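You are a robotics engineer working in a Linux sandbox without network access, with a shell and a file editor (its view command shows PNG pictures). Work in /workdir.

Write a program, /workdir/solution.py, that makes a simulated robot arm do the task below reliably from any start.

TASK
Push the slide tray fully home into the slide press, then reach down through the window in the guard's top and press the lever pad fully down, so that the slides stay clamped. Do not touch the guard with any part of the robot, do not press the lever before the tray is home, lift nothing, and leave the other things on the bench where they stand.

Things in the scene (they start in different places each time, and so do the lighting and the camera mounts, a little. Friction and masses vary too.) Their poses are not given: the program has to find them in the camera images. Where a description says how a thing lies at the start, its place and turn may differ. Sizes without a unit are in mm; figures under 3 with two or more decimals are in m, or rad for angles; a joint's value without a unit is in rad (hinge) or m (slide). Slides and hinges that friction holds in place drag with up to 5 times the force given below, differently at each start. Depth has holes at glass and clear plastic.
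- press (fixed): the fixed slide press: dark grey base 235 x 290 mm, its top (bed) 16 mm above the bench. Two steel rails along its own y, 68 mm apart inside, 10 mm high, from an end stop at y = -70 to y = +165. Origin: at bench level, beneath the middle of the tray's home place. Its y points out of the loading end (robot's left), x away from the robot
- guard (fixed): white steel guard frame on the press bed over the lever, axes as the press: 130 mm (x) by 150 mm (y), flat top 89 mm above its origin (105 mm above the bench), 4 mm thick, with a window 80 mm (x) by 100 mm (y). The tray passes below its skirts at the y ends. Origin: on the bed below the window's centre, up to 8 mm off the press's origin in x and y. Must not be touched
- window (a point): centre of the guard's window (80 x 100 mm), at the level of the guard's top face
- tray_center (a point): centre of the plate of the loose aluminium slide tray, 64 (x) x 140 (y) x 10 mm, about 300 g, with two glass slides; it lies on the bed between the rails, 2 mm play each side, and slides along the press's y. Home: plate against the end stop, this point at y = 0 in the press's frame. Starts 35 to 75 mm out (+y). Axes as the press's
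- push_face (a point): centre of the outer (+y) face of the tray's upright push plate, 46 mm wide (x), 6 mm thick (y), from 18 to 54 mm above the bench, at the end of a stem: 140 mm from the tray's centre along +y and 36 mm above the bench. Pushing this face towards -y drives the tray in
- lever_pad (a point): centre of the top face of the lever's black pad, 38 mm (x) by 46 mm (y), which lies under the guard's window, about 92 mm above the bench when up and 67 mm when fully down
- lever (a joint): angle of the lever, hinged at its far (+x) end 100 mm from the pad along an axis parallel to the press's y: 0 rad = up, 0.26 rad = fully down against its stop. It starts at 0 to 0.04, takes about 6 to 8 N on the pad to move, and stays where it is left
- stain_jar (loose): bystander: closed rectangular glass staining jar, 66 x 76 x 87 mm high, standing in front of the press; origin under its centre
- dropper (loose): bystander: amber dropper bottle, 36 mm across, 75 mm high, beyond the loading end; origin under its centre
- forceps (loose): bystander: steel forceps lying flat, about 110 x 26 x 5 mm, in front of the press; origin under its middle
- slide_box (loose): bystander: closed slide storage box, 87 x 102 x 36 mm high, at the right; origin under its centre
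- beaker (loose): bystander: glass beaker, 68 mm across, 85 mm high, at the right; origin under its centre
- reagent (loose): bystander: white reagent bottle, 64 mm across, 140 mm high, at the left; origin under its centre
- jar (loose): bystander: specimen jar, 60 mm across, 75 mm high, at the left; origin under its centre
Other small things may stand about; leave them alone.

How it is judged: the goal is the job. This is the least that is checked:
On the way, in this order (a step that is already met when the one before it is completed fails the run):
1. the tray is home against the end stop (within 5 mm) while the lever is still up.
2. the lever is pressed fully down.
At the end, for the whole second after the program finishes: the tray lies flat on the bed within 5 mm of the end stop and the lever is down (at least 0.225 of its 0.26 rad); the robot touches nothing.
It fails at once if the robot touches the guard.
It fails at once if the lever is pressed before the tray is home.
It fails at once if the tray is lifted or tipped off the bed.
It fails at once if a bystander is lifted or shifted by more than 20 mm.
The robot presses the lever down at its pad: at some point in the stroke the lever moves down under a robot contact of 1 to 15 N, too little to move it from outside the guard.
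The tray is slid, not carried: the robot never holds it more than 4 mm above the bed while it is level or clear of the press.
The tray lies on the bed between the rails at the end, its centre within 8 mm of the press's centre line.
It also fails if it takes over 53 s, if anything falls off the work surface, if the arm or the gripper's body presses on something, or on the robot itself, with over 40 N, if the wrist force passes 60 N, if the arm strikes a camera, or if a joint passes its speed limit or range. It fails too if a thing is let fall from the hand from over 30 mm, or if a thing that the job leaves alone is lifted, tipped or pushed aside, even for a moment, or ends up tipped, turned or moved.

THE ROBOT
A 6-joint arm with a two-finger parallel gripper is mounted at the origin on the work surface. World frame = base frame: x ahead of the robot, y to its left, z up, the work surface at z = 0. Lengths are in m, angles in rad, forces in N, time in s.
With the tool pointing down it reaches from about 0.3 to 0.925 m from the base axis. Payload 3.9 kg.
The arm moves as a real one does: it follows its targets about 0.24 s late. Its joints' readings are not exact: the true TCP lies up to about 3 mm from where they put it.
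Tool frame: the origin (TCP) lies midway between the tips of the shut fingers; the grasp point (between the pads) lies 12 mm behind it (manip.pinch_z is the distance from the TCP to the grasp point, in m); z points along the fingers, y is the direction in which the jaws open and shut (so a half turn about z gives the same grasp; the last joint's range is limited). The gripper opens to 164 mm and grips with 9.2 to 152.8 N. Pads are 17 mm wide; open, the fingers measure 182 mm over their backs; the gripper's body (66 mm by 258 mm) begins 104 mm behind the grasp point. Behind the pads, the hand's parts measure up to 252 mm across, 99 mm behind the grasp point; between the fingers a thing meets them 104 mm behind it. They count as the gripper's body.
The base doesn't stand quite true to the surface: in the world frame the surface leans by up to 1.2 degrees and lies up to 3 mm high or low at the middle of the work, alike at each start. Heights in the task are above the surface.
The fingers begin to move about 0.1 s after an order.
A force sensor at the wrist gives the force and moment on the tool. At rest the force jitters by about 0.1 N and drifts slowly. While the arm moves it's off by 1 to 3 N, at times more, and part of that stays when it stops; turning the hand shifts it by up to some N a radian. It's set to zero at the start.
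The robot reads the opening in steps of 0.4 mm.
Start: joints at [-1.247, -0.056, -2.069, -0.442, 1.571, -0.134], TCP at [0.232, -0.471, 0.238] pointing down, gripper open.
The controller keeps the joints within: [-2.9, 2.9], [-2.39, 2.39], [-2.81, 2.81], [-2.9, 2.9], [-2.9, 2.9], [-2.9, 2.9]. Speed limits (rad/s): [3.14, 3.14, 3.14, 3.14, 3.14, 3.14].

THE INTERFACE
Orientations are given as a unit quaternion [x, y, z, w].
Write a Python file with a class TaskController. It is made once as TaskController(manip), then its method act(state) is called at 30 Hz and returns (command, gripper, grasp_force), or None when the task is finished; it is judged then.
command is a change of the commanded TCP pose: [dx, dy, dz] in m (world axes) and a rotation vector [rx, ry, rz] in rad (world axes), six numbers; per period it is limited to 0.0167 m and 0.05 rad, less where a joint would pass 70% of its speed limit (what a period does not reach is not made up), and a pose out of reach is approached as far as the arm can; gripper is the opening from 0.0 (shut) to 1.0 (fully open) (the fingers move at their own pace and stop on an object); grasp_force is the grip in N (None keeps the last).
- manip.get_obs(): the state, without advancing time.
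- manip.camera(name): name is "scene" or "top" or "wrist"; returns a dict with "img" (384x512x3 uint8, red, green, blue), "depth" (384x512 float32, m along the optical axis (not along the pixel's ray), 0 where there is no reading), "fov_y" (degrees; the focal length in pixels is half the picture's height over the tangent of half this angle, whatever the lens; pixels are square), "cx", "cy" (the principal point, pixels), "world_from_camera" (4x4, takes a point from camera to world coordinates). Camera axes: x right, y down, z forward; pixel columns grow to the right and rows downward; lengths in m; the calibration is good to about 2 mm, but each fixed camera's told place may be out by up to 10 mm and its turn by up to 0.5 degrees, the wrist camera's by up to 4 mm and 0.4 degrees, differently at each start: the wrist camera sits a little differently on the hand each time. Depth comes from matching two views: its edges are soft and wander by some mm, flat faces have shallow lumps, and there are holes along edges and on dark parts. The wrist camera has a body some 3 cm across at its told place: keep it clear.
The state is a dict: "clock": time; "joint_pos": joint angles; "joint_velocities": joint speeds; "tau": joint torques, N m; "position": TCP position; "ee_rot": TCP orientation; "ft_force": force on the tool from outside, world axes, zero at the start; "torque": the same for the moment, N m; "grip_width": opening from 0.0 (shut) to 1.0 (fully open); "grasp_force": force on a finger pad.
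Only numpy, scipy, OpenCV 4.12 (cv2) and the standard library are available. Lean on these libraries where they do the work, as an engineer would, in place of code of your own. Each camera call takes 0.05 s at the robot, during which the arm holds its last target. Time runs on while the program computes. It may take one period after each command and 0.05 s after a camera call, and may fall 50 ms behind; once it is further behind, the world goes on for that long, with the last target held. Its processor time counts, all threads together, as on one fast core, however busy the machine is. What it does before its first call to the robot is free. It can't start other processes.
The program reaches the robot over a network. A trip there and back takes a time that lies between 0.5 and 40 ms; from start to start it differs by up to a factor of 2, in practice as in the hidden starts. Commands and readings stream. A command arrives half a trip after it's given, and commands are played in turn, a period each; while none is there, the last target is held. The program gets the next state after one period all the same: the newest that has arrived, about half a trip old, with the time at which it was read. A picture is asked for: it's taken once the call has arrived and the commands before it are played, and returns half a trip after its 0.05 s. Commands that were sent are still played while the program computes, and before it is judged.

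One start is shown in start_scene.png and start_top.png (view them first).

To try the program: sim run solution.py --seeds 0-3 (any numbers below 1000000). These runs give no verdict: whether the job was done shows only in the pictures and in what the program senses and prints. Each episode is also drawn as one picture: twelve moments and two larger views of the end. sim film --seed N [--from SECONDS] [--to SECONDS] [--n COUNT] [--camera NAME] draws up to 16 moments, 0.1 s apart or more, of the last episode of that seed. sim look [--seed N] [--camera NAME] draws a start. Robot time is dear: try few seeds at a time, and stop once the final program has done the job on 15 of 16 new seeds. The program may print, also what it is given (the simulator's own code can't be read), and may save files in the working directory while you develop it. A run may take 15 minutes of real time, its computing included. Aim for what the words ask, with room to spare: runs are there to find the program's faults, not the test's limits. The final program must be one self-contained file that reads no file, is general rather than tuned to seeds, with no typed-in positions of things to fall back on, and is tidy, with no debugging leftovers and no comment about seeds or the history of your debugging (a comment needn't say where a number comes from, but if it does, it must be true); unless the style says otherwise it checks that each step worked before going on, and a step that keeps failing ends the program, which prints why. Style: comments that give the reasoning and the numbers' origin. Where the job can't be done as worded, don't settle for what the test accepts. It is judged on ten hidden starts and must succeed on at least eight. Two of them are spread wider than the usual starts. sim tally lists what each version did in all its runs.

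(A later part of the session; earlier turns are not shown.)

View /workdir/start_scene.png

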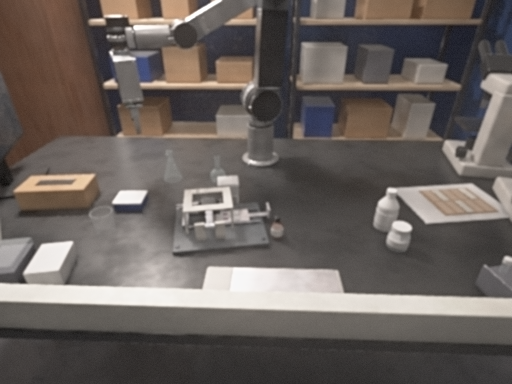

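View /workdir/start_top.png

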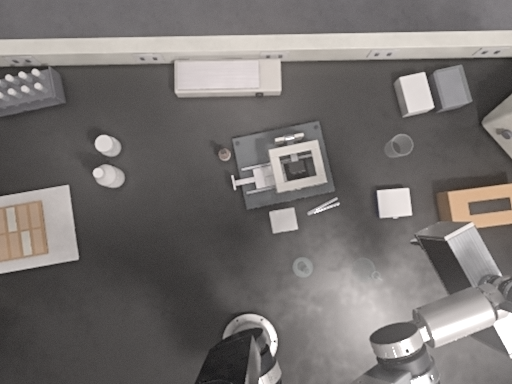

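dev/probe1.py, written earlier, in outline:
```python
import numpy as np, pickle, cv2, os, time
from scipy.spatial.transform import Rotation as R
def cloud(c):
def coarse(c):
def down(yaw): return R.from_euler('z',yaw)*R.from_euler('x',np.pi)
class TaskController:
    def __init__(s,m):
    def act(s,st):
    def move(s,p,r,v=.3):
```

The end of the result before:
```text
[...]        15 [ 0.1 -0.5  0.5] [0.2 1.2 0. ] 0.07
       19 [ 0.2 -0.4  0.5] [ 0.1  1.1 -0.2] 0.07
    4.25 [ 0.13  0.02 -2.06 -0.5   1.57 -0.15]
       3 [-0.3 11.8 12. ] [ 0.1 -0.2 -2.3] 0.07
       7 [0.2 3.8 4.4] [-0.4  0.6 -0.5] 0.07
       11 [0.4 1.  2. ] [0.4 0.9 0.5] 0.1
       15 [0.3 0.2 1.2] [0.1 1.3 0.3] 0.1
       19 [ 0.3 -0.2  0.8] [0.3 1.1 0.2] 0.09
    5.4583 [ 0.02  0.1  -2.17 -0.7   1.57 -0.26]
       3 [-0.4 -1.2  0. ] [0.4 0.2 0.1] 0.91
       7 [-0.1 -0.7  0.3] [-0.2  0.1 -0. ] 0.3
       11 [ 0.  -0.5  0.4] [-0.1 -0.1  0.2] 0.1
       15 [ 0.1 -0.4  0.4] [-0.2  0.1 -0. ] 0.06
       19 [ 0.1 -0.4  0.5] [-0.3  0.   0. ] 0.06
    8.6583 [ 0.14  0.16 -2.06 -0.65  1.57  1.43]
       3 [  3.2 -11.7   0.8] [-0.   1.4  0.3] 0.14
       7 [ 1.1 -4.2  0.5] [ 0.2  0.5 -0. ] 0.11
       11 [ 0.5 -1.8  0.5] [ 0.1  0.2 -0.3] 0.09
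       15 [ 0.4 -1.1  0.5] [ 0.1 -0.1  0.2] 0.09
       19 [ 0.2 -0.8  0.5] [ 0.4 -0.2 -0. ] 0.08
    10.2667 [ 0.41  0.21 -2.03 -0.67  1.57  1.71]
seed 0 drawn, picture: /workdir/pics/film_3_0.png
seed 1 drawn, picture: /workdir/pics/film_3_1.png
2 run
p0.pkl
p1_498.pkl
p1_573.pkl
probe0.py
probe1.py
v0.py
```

```bash
cd /workdir; cat > dev/v1.py <<'E'
import pickle,cv2,numpy as np,sys
sys.path.insert(0,'dev')
from probe1 import cloud
for fn in('498','573'):
    d=pickle.load(open(f'dev/p1_{fn}.pkl','rb'))
    rows=[]
    for n in 'abcd':
        P,ok=cloud(d[n])
        im=cv2.applyColorMap((np.clip((P[...,2]+.01)/.13,0,1)*255).astype('u1'),cv2.COLORMAP_TURBO);im[~ok]=0
        rows.append(np.hstack([d[n]['img'][:270,:,::-1],im[:270],cv2.resize(d[n+'_scene']['img'][60:260,130:380,::-1],(338,270))]))
    cv2.imwrite(f'/tmp/m{fn}.png',np.vstack(rows))
E
python3 dev/v1.py
```

View /tmp/m498.png

View /tmp/m573.png

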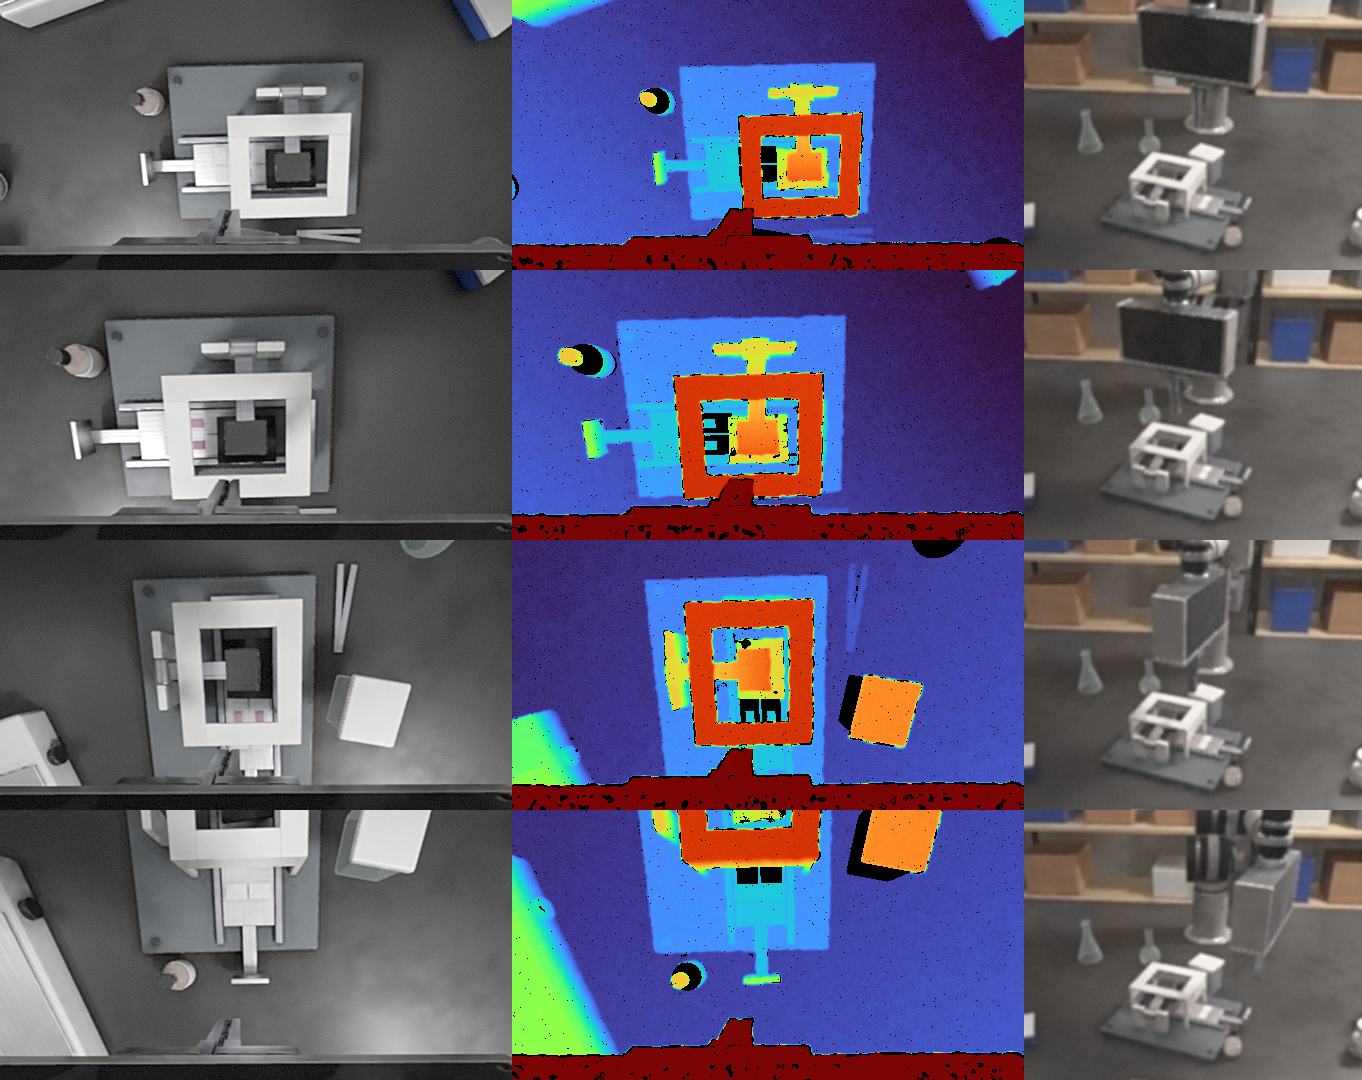

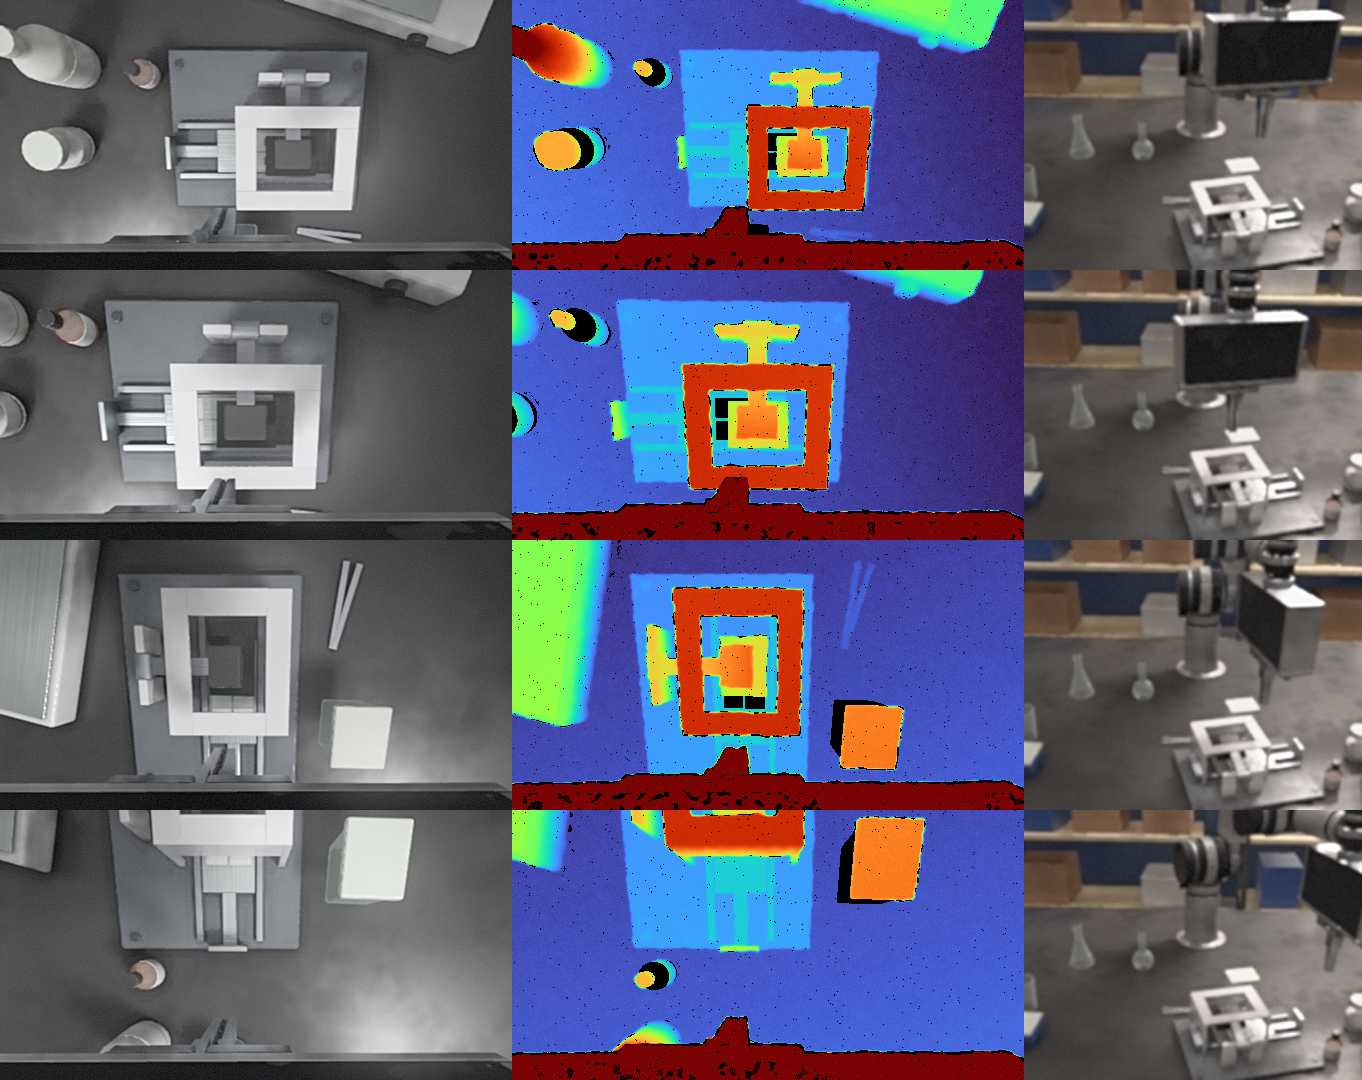

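```bash
cd /workdir; cat > dev/v2.py <<'E'
import pickle,cv2,numpy as np,sys
sys.path.insert(0,'dev')
from probe1 import cloud
from scipy.spatial.transform import Rotation as R
np.set_printoptions(precision=4,suppress=True,linewidth=200)
rows=[]
for fn in('498','573'):
    d=pickle.load(open(f'dev/p1_{fn}.pkl','rb'));x,y,a=d['coarse']
    row=[]
    for n in 'abcd':
        P,ok=cloud(d[n]);Q=P[ok&(P[...,2]<.14)]
        Q=(Q-[x,y,0])@R.from_euler('z',a).as_matrix()
        B=Q[(abs(Q[:,2])<.012)&(np.hypot(Q[:,0],Q[:,1]-.04)<.3)];A=np.c_[B[:,:2],np.ones(len(B))];k=np.ones(len(B),bool)
        for t in(.006,.004,.003,.003):
            pl=np.linalg.lstsq(A[k],B[k,2],rcond=None)[0];k=abs(A@pl-B[:,2])<t
        Q[:,2]-=Q[:,:2]@pl[:2]+pl[2]
        def ext(nm,m):
            q=Q[m]
            if len(q)>10:
                lo,hi=np.percentile(q,[1,99],axis=0);print('  ',nm,len(q),'mid',(lo+hi)[:2]*500,'size',(hi-lo)[:2]*1e3,'z',np.percentile(q[:,2],[5,50,95])*1e3)
        print(fn,n,pl)
        X,Y,Z=Q.T
        ext('guard',(abs(Z-.105)<.004)&(abs(X)<.08)&(abs(Y)<.09))
        ext('pad',(Z>.084)&(Z<.1)&(abs(X)<.032)&(abs(Y)<.04))
        ext('plate',(Z>.04)&(Z<.06)&(abs(X)<.04)&(Y>.12)&(Y<.24))
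        ext('hinge',(Z>.06)&(Z<.09)&(X>.08)&(X<.13)&(abs(Y)<.08))
        ext('bed',(abs(Z-.016)<.003)&(abs(X-.03)<.14)&(abs(Y-.04)<.16))
        im=np.zeros((330,450,3),'u1')
        o=np.argsort(Z);col=cv2.applyColorMap((np.clip(Z[o]/.11,0,1)*255).astype('u1')[:,None],cv2.COLORMAP_TURBO)[:,0]
        u=(280-Y[o]*1e3).astype(int);v=(180-X[o]*1e3).astype(int);g=(u>=0)&(u<449)&(v>=0)&(v<329)
        for du in(0,1):
            for dv in(0,1): im[v[g]+dv,u[g]+du]=col[g]
        im[180,::3]=255;im[::3,280]=255;im[::3,140]=255
        row.append(im)
        if n=='b':
            for xx in np.arange(-.04,.12,.005):
                m=(abs(X-xx)<.0025)&(abs(Y-np.median(Y[(Z>.084)&(Z<.1)&(abs(X)<.03)&(abs(Y)<.04)]))<.006)
                if m.any():print(f'{xx*1e3:.0f}:{np.median(Z[m])*1e3:.1f}',end=' ')
            print()
    rows.append(np.hstack(row))
    st=d['d_st'];P,ok=cloud(d['d']);T=(P[ok]-st['position'])@R.from_quat(st['ee_rot']).as_matrix()
    for z in np.arange(.005,-.11,-.01):
        m=(abs(T[:,2]-z)<.005)&(abs(T[:,0])<.03)&(abs(T[:,1])<.05)
        if m.sum()>5:print('finger',round(z*1e3),m.sum(),np.percentile(T[m,0],[2,50,98])*1e3,np.percentile(T[m,1],[1,99])*1e3)
cv2.imwrite('/tmp/m.png',np.vstack(rows))
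d=pickle.load(open(f'dev/p1_573.pkl','rb'))
cv2.imwrite('/tmp/m2.png',np.hstack([cv2.resize(x[...,::-1],(700,700),interpolation=cv2.INTER_CUBIC) for x in (d['b_scene']['img'][80:220,210:350],d['d']['img'][180:270,180:270])]))
E
python3 dev/v2.py
```

View /tmp/m.png

View /tmp/m2.png

```text
498 a [-0.0168  0.0141 -0.0026]
   guard 6283 mid [-8.0342 -4.6362] size [125.475  146.5915] z [103.5812 105.0277 106.331 ]
   pad 1048 mid [  1.5571 -10.7437] size [59.9945 46.3111] z [84.802  90.8169 95.0775]
   plate 214 mid [-18.1174 199.7816] size [42.4555 10.8148] z [40.93   49.9483 53.9832]
   hinge 660 mid [87.7816 -9.2072] size [15.0035 87.5666] z [64.3127 73.4109 76.6499]
   bed 12206 mid [13.9184 22.4016] size [228.2803 282.1059] z [14.458  16.0368 17.7263]
498 b [-0.017   0.0142 -0.0025]
   guard 8960 mid [-8.0702 -5.7093] size [126.4386 146.3567] z [103.6478 105.0478 106.2903]
   pad 1521 mid [  0.9478 -11.6018] size [60.2159 45.2265] z [84.977  90.7853 95.3759]
   plate 379 mid [-18.2583 200.4336] size [42.5934 13.7834] z [41.1633 49.6415 54.5144]
   hinge 956 mid [88.0982 -9.0942] size [15.9505 86.7324] z [64.2228 73.1227 76.8697]
   bed 16244 mid [13.4086 22.6515] size [228.0116 282.7102] z [14.5479 16.0364 17.6401]
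-40:72.2 -35:72.9 -30:90.9 -25:95.1 -20:94.0 -15:92.7 -10:91.3 -5:90.3 -0:88.9 5:87.6 10:85.6 15:84.2 20:82.7 25:81.3 30:83.8 35:105.0 40:105.1 45:105.1 50:105.1 55:104.0 60:72.9 65:71.5 70:70.3 75:69.1 80:71.1 85:72.8 90:72.2 95:69.3 100:44.6 105:24.9 110:16.1 115:15.8 
498 c [-0.0083  0.0089 -0.0026]
   guard 9545 mid [-5.482 -3.675] size [126.4568 146.263 ] z [103.5863 105.0052 106.2209]
   pad 1452 mid [-3.9346 -9.5819] size [43.865  44.9089] z [85.2542 90.9438 95.1038]
   hinge 1003 mid [89.7634 -7.6999] size [18.5834 86.51  ] z [62.9243 72.5551 76.6075]
   bed 11349 mid [15.819  12.8023] size [231.2774 263.7575] z [14.4866 15.9967 17.6198]
498 d [-0.0073  0.0087 -0.0027]
   guard 4924 mid [-6.0132 52.4421] size [126.3129  40.7174] z [103.4081 104.9871 106.2776]
   plate 217 mid [-15.2117 200.856 ] size [43.4565  8.8726] z [41.3142 51.6121 54.5499]
   hinge 323 mid [91.475  27.8874] size [16.1381 21.977 ] z [61.0585 74.3431 77.0141]
   bed 12103 mid [15.1862 84.1059] size [229.0896 163.5086] z [14.5643 16.0097 17.5817]
finger 5 12 [-13.591    2.074    3.7167] [-20.3136   9.1231]
finger -5 47 [-12.7569   5.2995   6.3802] [-35.4857   9.0437]
finger -15 100 [-7.2225  5.7924  6.6535] [-20.2596  10.7331]
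finger -25 113 [-2.215   5.9459  6.6572] [-14.4699   9.9652]
finger -35 134 [2.9892 5.9561 6.6958] [-11.4199  10.7957]
finger -45 129 [2.8698 6.0194 7.0858] [-11.3526  27.918 ]
finger -55 71 [ 4.7579  7.0893 10.5533] [-24.2183  19.07  ]
finger -65 134 [ 7.2047 11.1905 12.1779] [-11.8289  38.5378]
finger -75 112 [ 9.7217 11.4108 15.4179] [-42.5403  37.3007]
finger -85 63 [10.9595 14.9334 18.9391] [-41.2719  43.8663]
finger -95 79 [14.7754 21.1139 23.2734] [-41.1767  45.9601]
finger -105 633 [22.758  25.2441 26.0351] [-42.8042  43.1662]
573 a [-0.0096  0.0164  0.0002]
   guard 6484 mid [  1.2721 -13.7805] size [125.053  145.1264] z [102.9614 104.4656 105.8061]
   pad 950 mid [3.5789 2.5388] size [43.9998 69.2733] z [84.8472 88.8191 92.8071]
   plate 178 mid [  4.7126 162.3515] size [42.7234  9.2604] z [41.1782 49.906  53.9713]
   hinge 970 mid [ 97.1918 -12.4872] size [31.9174 86.3364] z [63.3401 71.7561 76.2519]
   bed 14097 mid [32.7323 22.262 ] size [224.8479 276.8373] z [14.3584 15.94   17.6081]
573 b [-0.0098  0.0168 -0.0003]
   guard 9336 mid [  0.9782 -13.7136] size [125.1358 145.0421] z [103.1069 104.5209 105.7411]
   pad 1360 mid [3.9237 3.1689] size [43.001  72.1545] z [84.8785 88.841  92.6469]
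   plate 374 mid [  3.5587 162.6859] size [45.4059 12.248 ] z [40.9472 50.0791 54.3035]
   hinge 1395 mid [ 95.9877 -11.9574] size [30.9152 85.1686] z [63.8994 71.723  76.3776]
   bed 18890 mid [32.6393 20.8982] size [224.5508 278.9991] z [14.5002 15.9504 17.5353]
-40:102.7 -35:34.3 -30:55.7 -25:68.9 -20:69.1 -15:70.0 -10:91.1 -5:91.8 -0:90.8 5:89.2 10:88.2 15:87.3 20:85.7 25:84.0 30:82.7 35:81.7 40:92.2 45:104.5 50:104.7 55:104.7 60:104.7 65:103.7 70:74.7 75:72.3 80:71.1 85:70.2 90:69.0 95:69.6 100:72.0 105:72.3 110:70.3 115:54.4 
573 c [-0.0048  0.0158 -0.0002]
   guard 9820 mid [  6.4392 -15.3668] size [125.466  145.4387] z [103.0756 104.4899 105.7335]
   pad 1366 mid [6.7788 0.813 ] size [46.4909 73.9173] z [85.0036 89.1185 92.9452]
   hinge 1327 mid [100.6001 -13.4442] size [36.5625 87.7513] z [62.6254 71.2263 76.2557]
   bed 11056 mid [36.0739  9.754 ] size [228.6926 257.6684] z [14.4564 15.9509 17.6715]
573 d [-0.004   0.0155 -0.0001]
   guard 4309 mid [ 7.6411 46.8097] size [124.3362  28.3588] z [103.013  104.5073 105.8328]
   pad 52 mid [-2.7906 32.1032] size [56.9973  6.859 ] z [87.4968 94.0864 99.3548]
   plate 180 mid [ 11.5328 160.6693] size [46.1131  5.3611] z [42.3294 51.7933 54.2488]
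   hinge 247 mid [99.5777 33.8141] size [35.9887 33.7628] z [61.2139 72.5389 76.7115]
   bed 13688 mid [37.6074 83.2348] size [227.7616 156.1178] z [14.5017 15.9488 17.478 ]
finger 5 12 [-11.5234   3.1214   4.3195] [-24.8277   4.4938]
finger -5 49 [-6.9228  6.4839  7.238 ] [-18.9641   5.729 ]
finger -15 97 [0.7211 6.5781 7.6194] [-14.3536   6.1912]
finger -25 120 [-4.9154  6.378   7.6448] [-13.3731   7.4973]
finger -35 143 [0.2072 6.1349 7.0986] [-21.2848   7.8827]
finger -45 115 [5.5028 6.5726 7.8786] [-13.4835   8.6321]
finger -55 73 [ 5.9424  7.7908 10.5492] [-21.9115   9.8042]
finger -65 147 [ 8.4758 11.6931 12.4593] [-44.5503  15.7263]
finger -75 115 [11.3371 12.0391 15.6152] [-44.9196  35.2137]
finger -85 45 [12.3564 16.4865 19.4275] [-49.1916  44.0197]
finger -95 75 [18.469  21.857  23.4733] [-44.1162  40.6708]
finger -105 631 [23.6425 25.9726 26.6054] [-45.5781  39.4285]
```

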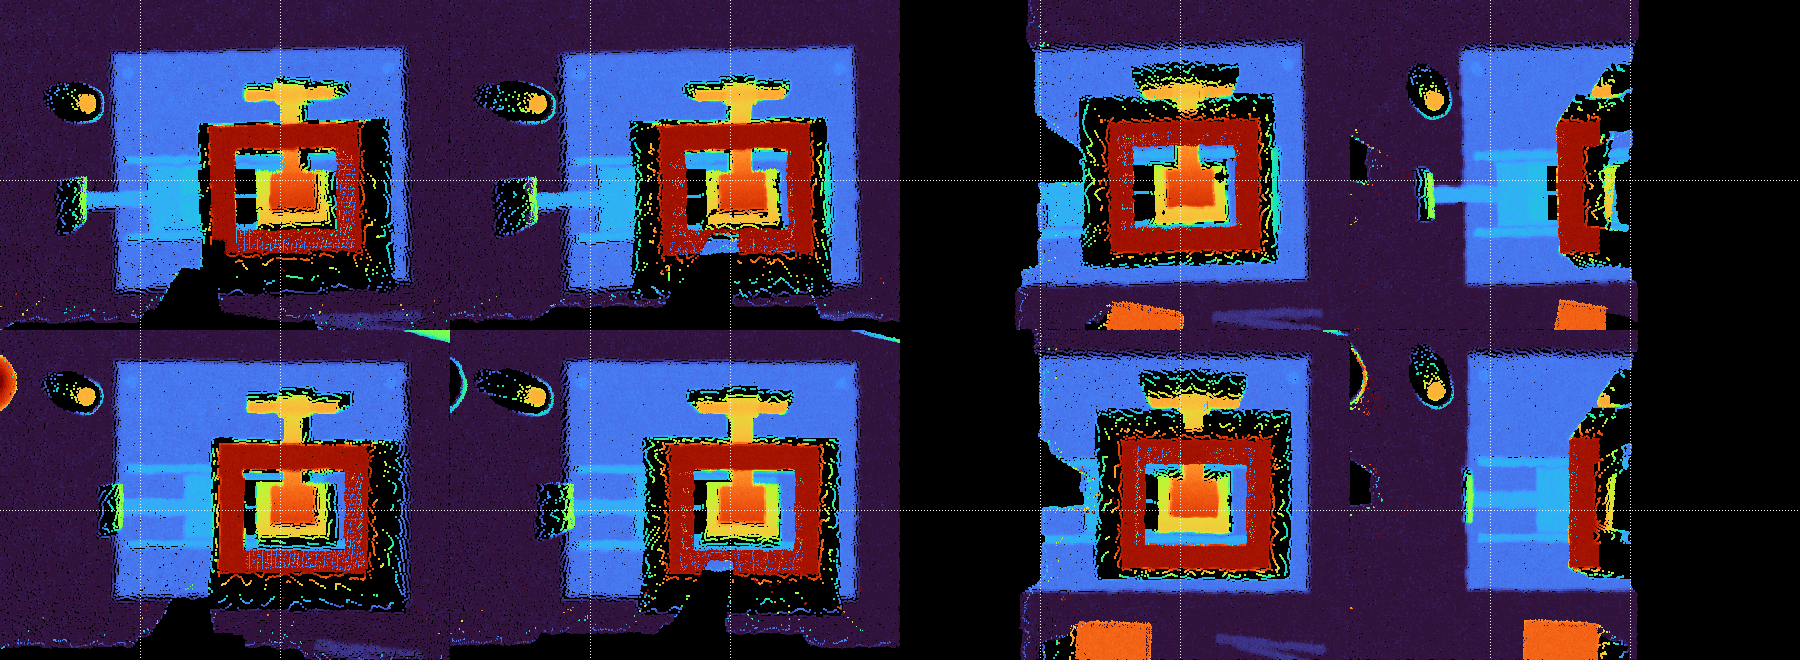

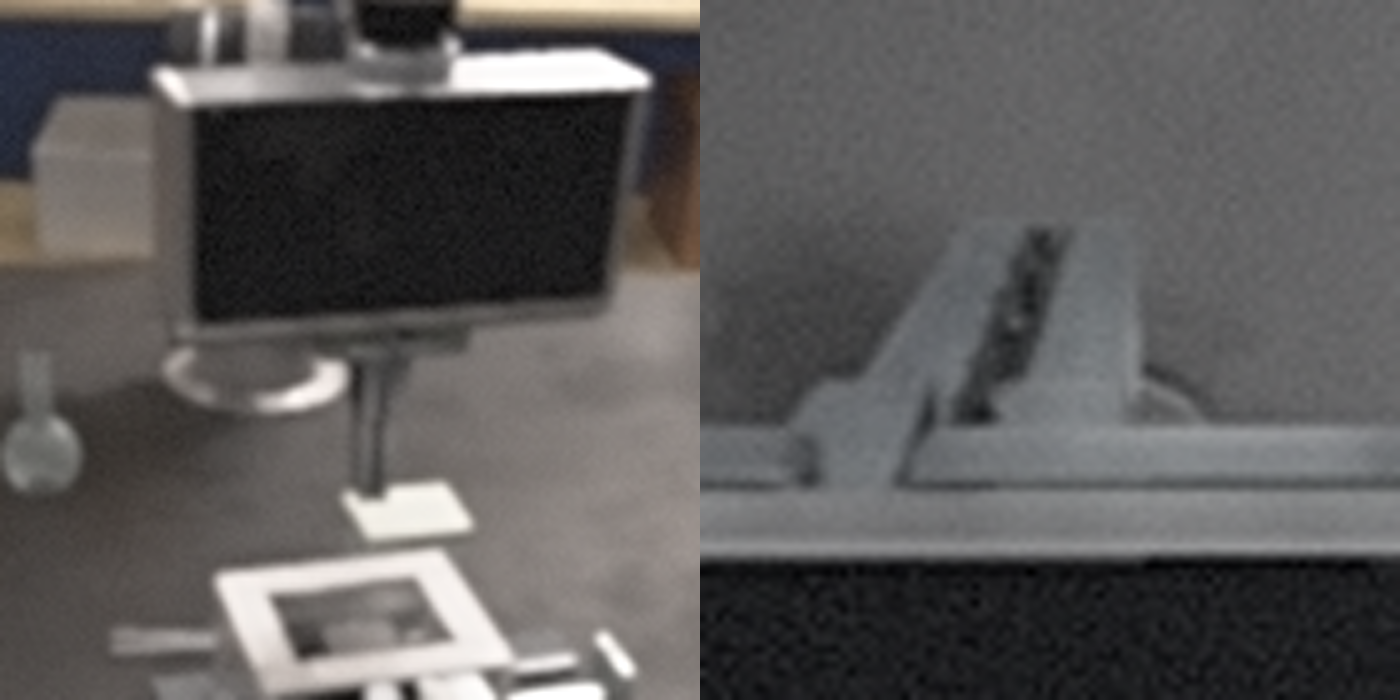

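```bash
cd /workdir; cat > solution.py <<'E'
"""Push the slide tray home, then press the lever through the guard's window.

Both jobs are done with the shut fingers. A fixed camera finds the guard
roughly; the wrist camera then measures the guard, the lever pad and the push
plate from close by. Each stroke ends on force, at its stop, and is checked in
a new picture before the next step. Units: m, rad, N, s.
"""
from collections import namedtuple

import cv2
import numpy as np
from scipy.spatial.transform import Rotation

PERIOD = 1 / 30

# Sizes from the task sheet, in the press's frame; heights are above the bench.
GUARD_SIZE = np.array([0.130, 0.150])
WINDOW_SIZE = np.array([0.080, 0.100])
GUARD_TOP = 0.105
PAD_SIZE = np.array([0.038, 0.046])
PAD_DOWN = 0.067
LEVER_ARM = 0.100
PLATE_WIDTH, PLATE_THICKNESS, PLATE_TOP = 0.046, 0.006, 0.054
FACE_HOME = 0.140
FINGER_HALF = np.array([0.0105, 0.0085])

HAND_IN_PRESS = Rotation.from_euler("xz", [np.pi, -np.pi / 2])

PRESS_VIEW = np.array([0.0, 0.110, 0.240])
PLATE_VIEW = np.array([0.0, 0.240, 0.190])
CLEAR_HEIGHT = 0.170
PUSH_HEIGHT = 0.038

GRIP_FORCE = 60.0
BUMP_FORCE = 12.0
TRAY_STOP_FORCE = 6.0
LEVER_TOUCH_FORCE = 3.0
LEVER_STOP_RISE = 7.0
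LEVER_MAX_FORCE = 46.0

HOME_TOLERANCE = 0.003
DOWN_TOLERANCE = 0.002
TRIES = 3


class StepFailed(Exception):
    """A step cannot be completed; the message says why."""


class Frame:
    """A frame on the bench: z along the bench's normal."""

    def __init__(self, origin, rotation):
        self.origin, self.rotation = origin, rotation

    def local(self, points):
        return (points - self.origin) @ self.rotation.as_matrix()

    def world(self, point):
        return self.origin + self.rotation.apply(point)

    def shifted(self, xy, yaw=0.0):
        return Frame(self.world([*xy, 0.0]), self.rotation * Rotation.from_euler("z", yaw))


WORLD = Frame(np.zeros(3), Rotation.identity())
Survey = namedtuple("Survey", "frame window pad points")


# ---------------------------------------------------------------- perception

def point_image(shot):
    """World position of every pixel; NaN where depth has a hole."""
    depth = np.where(shot["depth"] > 0, shot["depth"], np.nan)
    focal = depth.shape[0] / 2 / np.tan(np.radians(shot["fov_y"]) / 2)
    row, col = np.indices(depth.shape)
    rays = np.dstack([(col - shot["cx"]) / focal, (row - shot["cy"]) / focal, np.ones(depth.shape)])
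    pose = shot["world_from_camera"]
    return (rays * depth[..., None]) @ pose[:3, :3].T + pose[:3, 3]


def level(frame, points, radius):
    """The frame laid on the bench as this picture shows it within radius."""
    near = frame.local(points[::3, ::3]).reshape(-1, 3)
    near = near[(np.hypot(near[:, 0], near[:, 1]) < radius) & (np.abs(near[:, 2]) < 0.04)]
    if len(near) < 300:
        raise StepFailed("too little of the bench is in view")
    design = np.c_[near[:, :2], np.ones(len(near))]
    plane = np.array([0.0, 0.0, np.percentile(near[:, 2], 30)])
    for band in (0.010, 0.007, 0.005, 0.004, 0.004):
        flat = np.abs(design @ plane - near[:, 2]) < band
        plane = np.linalg.lstsq(design[flat], near[flat, 2], rcond=None)[0]
    tilt = Rotation.from_rotvec([plane[1], -plane[0], 0.0])
    return Frame(frame.world([0.0, 0.0, plane[2]]), frame.rotation * tilt)


def blobs(mask, points, min_pixels, thin=False):
    """The points of each connected patch of mask, largest first."""
    kernel = np.ones((3, 3), np.uint8)
    solid = cv2.morphologyEx(mask.astype(np.uint8), cv2.MORPH_CLOSE, kernel)
    if not thin:
        solid = cv2.morphologyEx(solid, cv2.MORPH_OPEN, kernel)
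    _, labels, stats, _ = cv2.connectedComponentsWithStats(solid)
    areas = stats[1:, cv2.CC_STAT_AREA]
    return [points[(labels == i + 1) & mask] for i in np.argsort(-areas) if areas[i] >= min_pixels]


def span(values):
    """Middle and length of the range of values, ignoring stray ones."""
    low, high = np.percentile(values, [1, 99], axis=0)
    return (low + high) / 2, high - low


def find_guard(bench, points, band):
    """The frame on the bench under the window's centre, axes as the press."""
    local = bench.local(points)
    best_error, best = 0.015, None
    for patch in blobs(np.abs(local[..., 2] - GUARD_TOP) < band, local, 200):
        centre, size, angle = cv2.minAreaRect(patch[:, :2].astype(np.float32))
        if size[0] > size[1]:
            size, angle = size[::-1], angle + 90
        guard = bench.shifted(centre, np.radians((angle + 90) % 180 - 90))
        error = np.abs(size - GUARD_SIZE).max()
        if error < best_error:
            best_error, best = error, guard
    if best is None:
        raise StepFailed("the guard is not seen")
    return best


def locate_guard(points):
    """The guard's frame from a fixed camera."""
    bench = level(WORLD.shifted([0.55, 0.0]), points, 0.40)
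    return find_guard(bench, points, 0.012)


def survey_press(guess, points):
    guard = find_guard(level(guess, points, 0.30), points, 0.005)
    local = guard.local(points)
    inside = (np.abs(local[..., :2]) < WINDOW_SIZE / 2 - 0.005).all(axis=-1)
    for patch in blobs(inside & (local[..., 2] > 0.082) & (local[..., 2] < 0.100), local, 200):
        near_edge = np.percentile(patch[:, 0], 1)
        face = patch[patch[:, 0] < near_edge + 0.025]
        y, width = span(face[:, 1])
        if abs(width - PAD_SIZE[1]) < 0.010:
            x = near_edge + PAD_SIZE[0] / 2
            height = pad_height(guard, points, [x, y])
            rise = np.arcsin((height - PAD_DOWN) / LEVER_ARM)
            origin = np.array([x - LEVER_ARM * (1 - np.cos(rise)), y])
            return Survey(guard.shifted(origin), -origin, np.array([x - origin[0], 0.0, height]), points)
    raise StepFailed("no raised lever pad is seen in the window")


def pad_height(frame, points, centre):
    local = frame.local(points)
    middle = (np.abs(local[..., :2] - centre) < PAD_SIZE / 4).all(axis=-1) & (local[..., 2] < 0.12)
    top = np.abs(local[..., 2] - GUARD_TOP) < 0.005
    top &= (np.abs(local[..., :2]) < GUARD_SIZE / 2).all(axis=-1)
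    if middle.sum() < 20 or top.sum() < 200:
        raise StepFailed("too few depth readings on the lever pad")
    return GUARD_TOP + np.median(local[middle, 2]) - np.median(local[top, 2])


def find_push_face(frame, points):
    local = frame.local(points)
    x, y, z = np.moveaxis(local, -1, 0)
    lane = (np.abs(x) < 0.040) & (y > FACE_HOME - 0.020) & (y < FACE_HOME + 0.110)
    for patch in blobs(lane & (np.abs(z - PLATE_TOP) < 0.009), local, 25, thin=True):
        middle, size = span(patch[:, :2])
        if abs(size[0] - PLATE_WIDTH) < 0.012 and size[1] < 0.016 and abs(middle[0]) < 0.015:
            return np.array([middle[0], np.median(patch[:, 1]) + PLATE_THICKNESS / 2])
    raise StepFailed("the tray's push plate is not seen")


# ------------------------------------------------------------------- control

class TaskController:
    def __init__(self, manip):
        self.manip = manip
        self.state = None
        self.target = self.target_rot = None
        self.frame = None
        self.steps = self.run()

    def act(self, state):
        self.state = state
        command = next(self.steps, None)
        return None if command is None else (command, 0.0, GRIP_FORCE)

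    @property
    def tip(self):
        return self.frame.local(self.state["position"])

    def step_to(self, position, turn=np.zeros(3)):
        command = np.r_[position - self.target, turn]
        self.target = position
        self.target_rot = Rotation.from_rotvec(turn) * self.target_rot
        return command

    def wait(self, seconds):
        for _ in range(round(seconds / PERIOD)):
            yield np.zeros(6)

    def tare(self):
        readings = []
        for _ in range(5):
            yield np.zeros(6)
            readings.append(self.state["ft_force"])
        return np.mean(readings, axis=0)

    def move(self, point, speed=0.25, guarded=True, settle=True):
        start, goal = self.target, self.frame.world(point)
        turn = (self.frame.rotation * HAND_IN_PRESS * self.target_rot.inv()).as_rotvec()
        duration = np.pi / 2 * max(np.linalg.norm(goal - start) / speed, np.linalg.norm(turn) / 1.0, 0.25)
        shares = (1 - np.cos(np.linspace(0, np.pi, int(duration / PERIOD) + 2))) / 2
        zero = self.state["ft_force"]
        for share, gain in zip(shares[1:], np.diff(shares)):
            yield self.step_to(start + share * (goal - start), gain * turn)
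            if guarded and np.linalg.norm(self.state["ft_force"] - zero) > BUMP_FORCE:
                yield from self.halt()
                raise StepFailed("the hand met something on its way")
        if not settle:
            return
        for _ in range(45):
            yield np.zeros(6)
            if np.linalg.norm(self.state["position"] - goal) < 0.0015 and np.abs(self.state["joint_velocities"]).max() < 0.01:
                return
        raise StepFailed("the arm did not reach its target")

    def halt(self):
        back = self.state["position"] - self.target
        yield self.step_to(self.target + back * min(1.0, 0.016 / max(np.linalg.norm(back), 1e-9)))

    def look(self, measure, cameras=("wrist",) * TRIES):
        for name in cameras:
            try:
                return measure(point_image(self.manip.camera(name)))
            except StepFailed as failure:
                reason = failure
        raise reason

    def survey(self):
        yield from self.move(PRESS_VIEW)
        seen = self.look(lambda points: survey_press(self.frame, points))
        self.frame = seen.frame
        return seen

    def push_tray(self):
        yield from self.move(PLATE_VIEW)
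        x, face = self.look(lambda points: find_push_face(level(self.frame, points, 0.40), points))
        print(f"tray is {1e3 * (face - FACE_HOME):.1f} mm out, x {x*1e3:.1f}")
        y = face + FINGER_HALF[1] + 0.013
        yield from self.move([x, y, 0.120], settle=False)
        yield from self.move([x, y, PUSH_HEIGHT], speed=0.10)
        zero = yield from self.tare()
        home = FACE_HOME + FINGER_HALF[1]
        outward = self.frame.rotation.apply([0.0, 1.0, 0.0])
        while y > home - 0.012:
            y -= PERIOD * np.clip(1.5 * (y - home - 0.006), 0.004, 0.030)
            yield self.step_to(self.frame.world([x, y, PUSH_HEIGHT]))
            force = (self.state["ft_force"] - zero) @ outward
            if force > TRAY_STOP_FORCE:
                break
        print(f"push ended at {force:.1f} N, {1e3 * (self.tip[1] - home):.1f} mm from the expected stop")
        y = self.tip[1] + 0.012
        yield from self.halt()
        yield from self.move([x, y, PUSH_HEIGHT], speed=0.06, guarded=False, settle=False)
        yield from self.wait(0.2)
        yield from self.move([x, y, CLEAR_HEIGHT], settle=False)

    def press_lever(self, seen):
        aim = (seen.pad[:2] / 2 + seen.window) / 2
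        z = seen.pad[2] + 0.012
        yield from self.move([*aim, 0.140])
        yield from self.move([*aim, z], speed=0.06)
        zero = yield from self.tare()
        up = self.frame.rotation.apply([0.0, 0.0, 1.0])
        touch, drag = None, []
        while z > PAD_DOWN - 0.012:
            z -= PERIOD * 0.005
            yield self.step_to(self.frame.world([*aim, z]))
            force = (self.state["ft_force"] - zero) @ up
            if touch is None and force > LEVER_TOUCH_FORCE:
                touch = self.tip[2]
            if force > LEVER_MAX_FORCE:
                break
            if touch is not None:
                travel = touch - self.tip[2]
                if 0.008 < travel < 0.016:
                    drag.append(force)
                elif drag and force > np.median(drag) + LEVER_STOP_RISE:
                    break
        print(f"press ended at {force:.1f} N, touch {touch}, z {self.tip[2]:.4f} drag {np.median(drag):.1f}")
        yield from self.halt()
        yield from self.move([*aim, 0.140], speed=0.10, guarded=False, settle=False)
        yield from self.wait(0.2)

    def job(self):
        self.frame = self.look(locate_guard, ("top", "top", "scene"))
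        seen = yield from self.survey()
        print("window", seen.window, "pad", seen.pad)
        for _ in range(TRIES):
            yield from self.push_tray()
            seen = yield from self.survey()
            gap = find_push_face(self.frame, seen.points)[1] - FACE_HOME
            print("window", seen.window, "pad", seen.pad, "gap", gap)
            if abs(gap) < HOME_TOLERANCE:
                break
        else:
            raise StepFailed("the tray does not go home")
        for _ in range(TRIES):
            yield from self.press_lever(seen)
            yield from self.move(PRESS_VIEW)
            height = self.look(lambda points: pad_height(self.frame, points, [0.0, 0.0]))
            print("pad height", height)
            if height < PAD_DOWN + DOWN_TOLERANCE:
                break
        else:
            raise StepFailed("the lever does not go down")

    def run(self):
        self.target = np.array(self.state["position"])
        self.target_rot = Rotation.from_quat(self.state["ee_rot"])
        try:
            yield from self.job()
            print("done")
        except StepFailed as failure:
            print(f"stopped: {failure}")
E
cat > dev/tail.py <<'E'

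import pickle as _pk
_Base = TaskController
class _M:
    def __init__(s, m): s.m = m; s.shots = []
    def camera(s, n):
        c = s.m.camera(n); s.shots.append((n, c)); return c
class TaskController(_Base):
    def __init__(s, m):
        s._m = _M(m); super().__init__(s._m); s._log = []
    def act(s, st):
        r = super().act(st)
        s._log.append((st['clock'], st['position'], s.target, st['ft_force'], st['joint_pos']))
        if r is None:
            k = int(s._m.shots[0][1]['fov_y'] * 1e4) 
            print('log', k)
            _pk.dump(dict(log=s._log, shots=s._m.shots, o=s.frame.origin, R=s.frame.rotation.as_matrix()), open(f'/workdir/dev/log_{k}.pkl', 'wb'))
        return r
E
cat > dev/off.py <<'E'
import pickle,sys,numpy as np,time
sys.path.insert(0,'.')
from solution import *
for fn in('498','573'):
    d=pickle.load(open(f'dev/p1_{fn}.pkl','rb'))
    t=time.time();g=locate_guard(point_image(d['top']));print(g.origin,g.rotation.as_rotvec(),time.time()-t)
    try:
        g2=locate_guard(point_image(d['d_scene']));print('scene',g2.origin,g2.rotation.as_rotvec())
    except StepFailed as e: print(e)
    for n in 'ac':
        t=time.time();s=survey_press(g,point_image(d[n]));print(s.frame.origin,s.frame.rotation.as_rotvec(),s.window,s.pad,time.time()-t)
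    P=point_image(d['d']);print(find_push_face(level(s.frame,P,.4),P))
print(HAND_IN_PRESS.as_matrix().round(2))
E
python3 dev/off.py
```

```text
[ 0.49766228 -0.07461909 -0.00214778] [ 0.01387086  0.01477642 -0.30898527] 0.037071943283081055
the guard is not seen
[ 0.48212691 -0.08173206 -0.00250243] [ 0.01672004  0.01451887 -0.28671661] [0.00400078 0.0064444 ] [0.00305221 0.         0.09151787] 0.04914569854736328
[ 0.48595488 -0.08149939 -0.00252003] [ 0.01025293  0.0068463  -0.28185111] [0.00451507 0.00674968] [0.00306156 0.         0.09155481] 0.0500946044921875
[0.0005445  0.21175084]
[ 0.57224773  0.09361134 -0.00654182] [0.02487836 0.00887976 0.27964371] 0.02632594108581543
scene [ 0.57363132  0.07918809 -0.0076966 ] [0.02061423 0.00592524 0.2930103 ]
[ 5.79607919e-01  8.21820439e-02 -6.45348322e-05] [0.01495544 0.01180068 0.27637429] [-0.00362014 -0.00212362] [0.00254717 0.         0.08942647] 0.055109262466430664
[ 5.86263873e-01  8.23928210e-02 -3.41822893e-04] [0.0149324  0.00693277 0.27496083] [-0.00350697 -0.00141609] [0.00255973 0.         0.08948096] 0.05166959762573242
[0.00060872 0.1762178 ]
[[ 0. -1. -0.]
 [-1. -0. -0.]
 [ 0.  0. -1.]]
```

```bash
cd /workdir; cat solution.py dev/tail.py > dev/logged.py; sim run dev/logged.py --seeds 0-1
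cat > dev/pl.py <<'E'
import pickle,sys,numpy as np,cv2
rows=[]
for k in sys.argv[1:]:
    d=pickle.load(open(f'dev/log_{k}.pkl','rb'));L=d['log']
    t=np.array([l[0] for l in L]);p=(np.array([l[1] for l in L])-d['o'])@d['R'];c=(np.array([l[2] for l in L])-d['o'])@d['R'];F=np.array([l[3] for l in L])@d['R']
    im=np.full((360,1500,3),255,'u1');X=t*1500/t[-1]
    for f in range(-10,60,10):
        y=int(300-f*5);cv2.line(im,(0,y),(1500,y),(220,220,220));cv2.putText(im,str(f),(0,y),0,.4,(0,0,0))
    for s in range(0,int(t[-1]),2):cv2.putText(im,str(s),(int(s*1500/t[-1]),355),0,.4,(0,0,0))
    for i,col in enumerate([(0,0,255),(0,160,0),(255,0,0)]):
        cv2.polylines(im,[np.c_[X,300-F[:,i]*5].astype('i4')],False,col)
    for i,col in((1,(150,220,150)),(2,(220,180,180))):cv2.polylines(im,[np.c_[X,300-p[:,i]*1000].astype('i4')],False,col)
    rows.append(im)
cv2.imwrite('/tmp/m.png',np.vstack(rows))
E
python3 dev/pl.py $(ls -t dev/log_*|head -2|sed 's/.*log_//;s/.pkl//')
```

View /tmp/m.png

```text
seed 0: ran (31.9 s)
  peaks (forces smoothed over 0.04 s; joint_speed as a share of its limit): {'wrist_N': 38.12, 'joint_speed': 0.28}
  printed:
    window [0.00461363 0.00628551] pad [0.00298482 0.         0.09124983]
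    tray is 72.5 mm out, x 0.7
    push ended at 6.4 N, -1.8 mm from the expected stop
    window [0.00477853 0.00621123] pad [0.00299942 0.         0.09130817] gap -0.0014529176565985513
    press ended at 21.5 N, touch 0.09117324469430711, z 0.0647 drag 10.3
    pad height 0.06679887002472351
    done
    log 533493
seed 1: ran (31.56 s)
  peaks (forces smoothed over 0.04 s; joint_speed as a share of its limit): {'wrist_N': 33.31, 'joint_speed': 0.22}
  printed:
    window [-0.00301717 -0.00153812] pad [0.00261657 0.         0.08972593]
    tray is 36.1 mm out, x 1.0
    push ended at 6.4 N, -1.9 mm from the expected stop
    window [-0.00403299 -0.00272445] pad [0.00243705 0.         0.08894246] gap -0.0013917767718200635
    press ended at 19.5 N, touch 0.08764466287084255, z 0.0633 drag 10.2
    pad height 0.06699769746489018
    done
    log 533493
seed 0 drawn, picture: /workdir/pics/film_5_0.png
seed 1 drawn, picture: /workdir/pics/film_5_1.png
2 run
```

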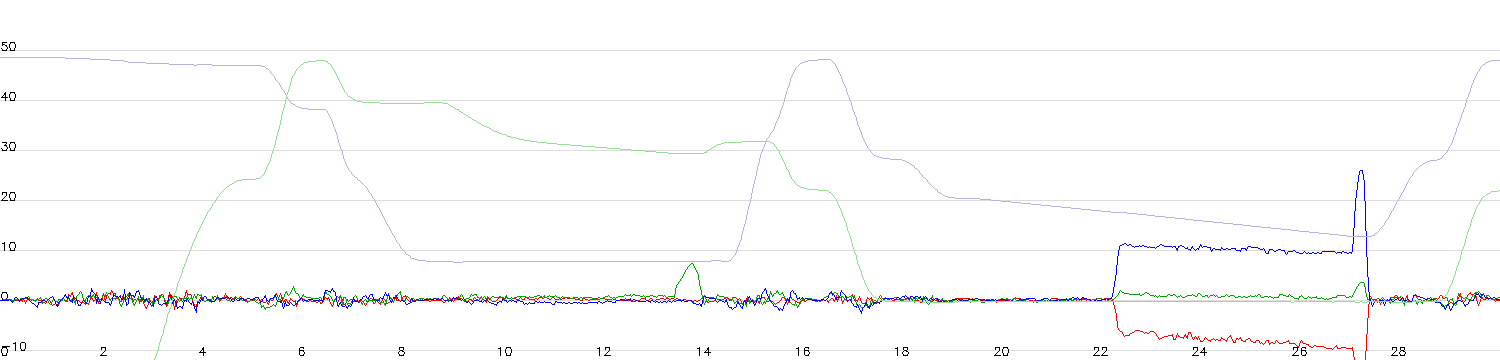

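View /workdir/pics/film_5_0.png

```bash
cd /workdir; for s in $(seq 10 33); do sim look --seed $s --camera top; done | awk '{print $2}' > /tmp/l.txt; python3 -c "
import cv2,numpy as np
ims=[cv2.imread(l.strip())[70:270,70:390] for l in open('/tmp/l.txt')]
cv2.imwrite('/tmp/m.png',np.vstack([np.hstack(ims[i:i+4]) for i in range(0,24,4)]))"
```

View /tmp/m.png

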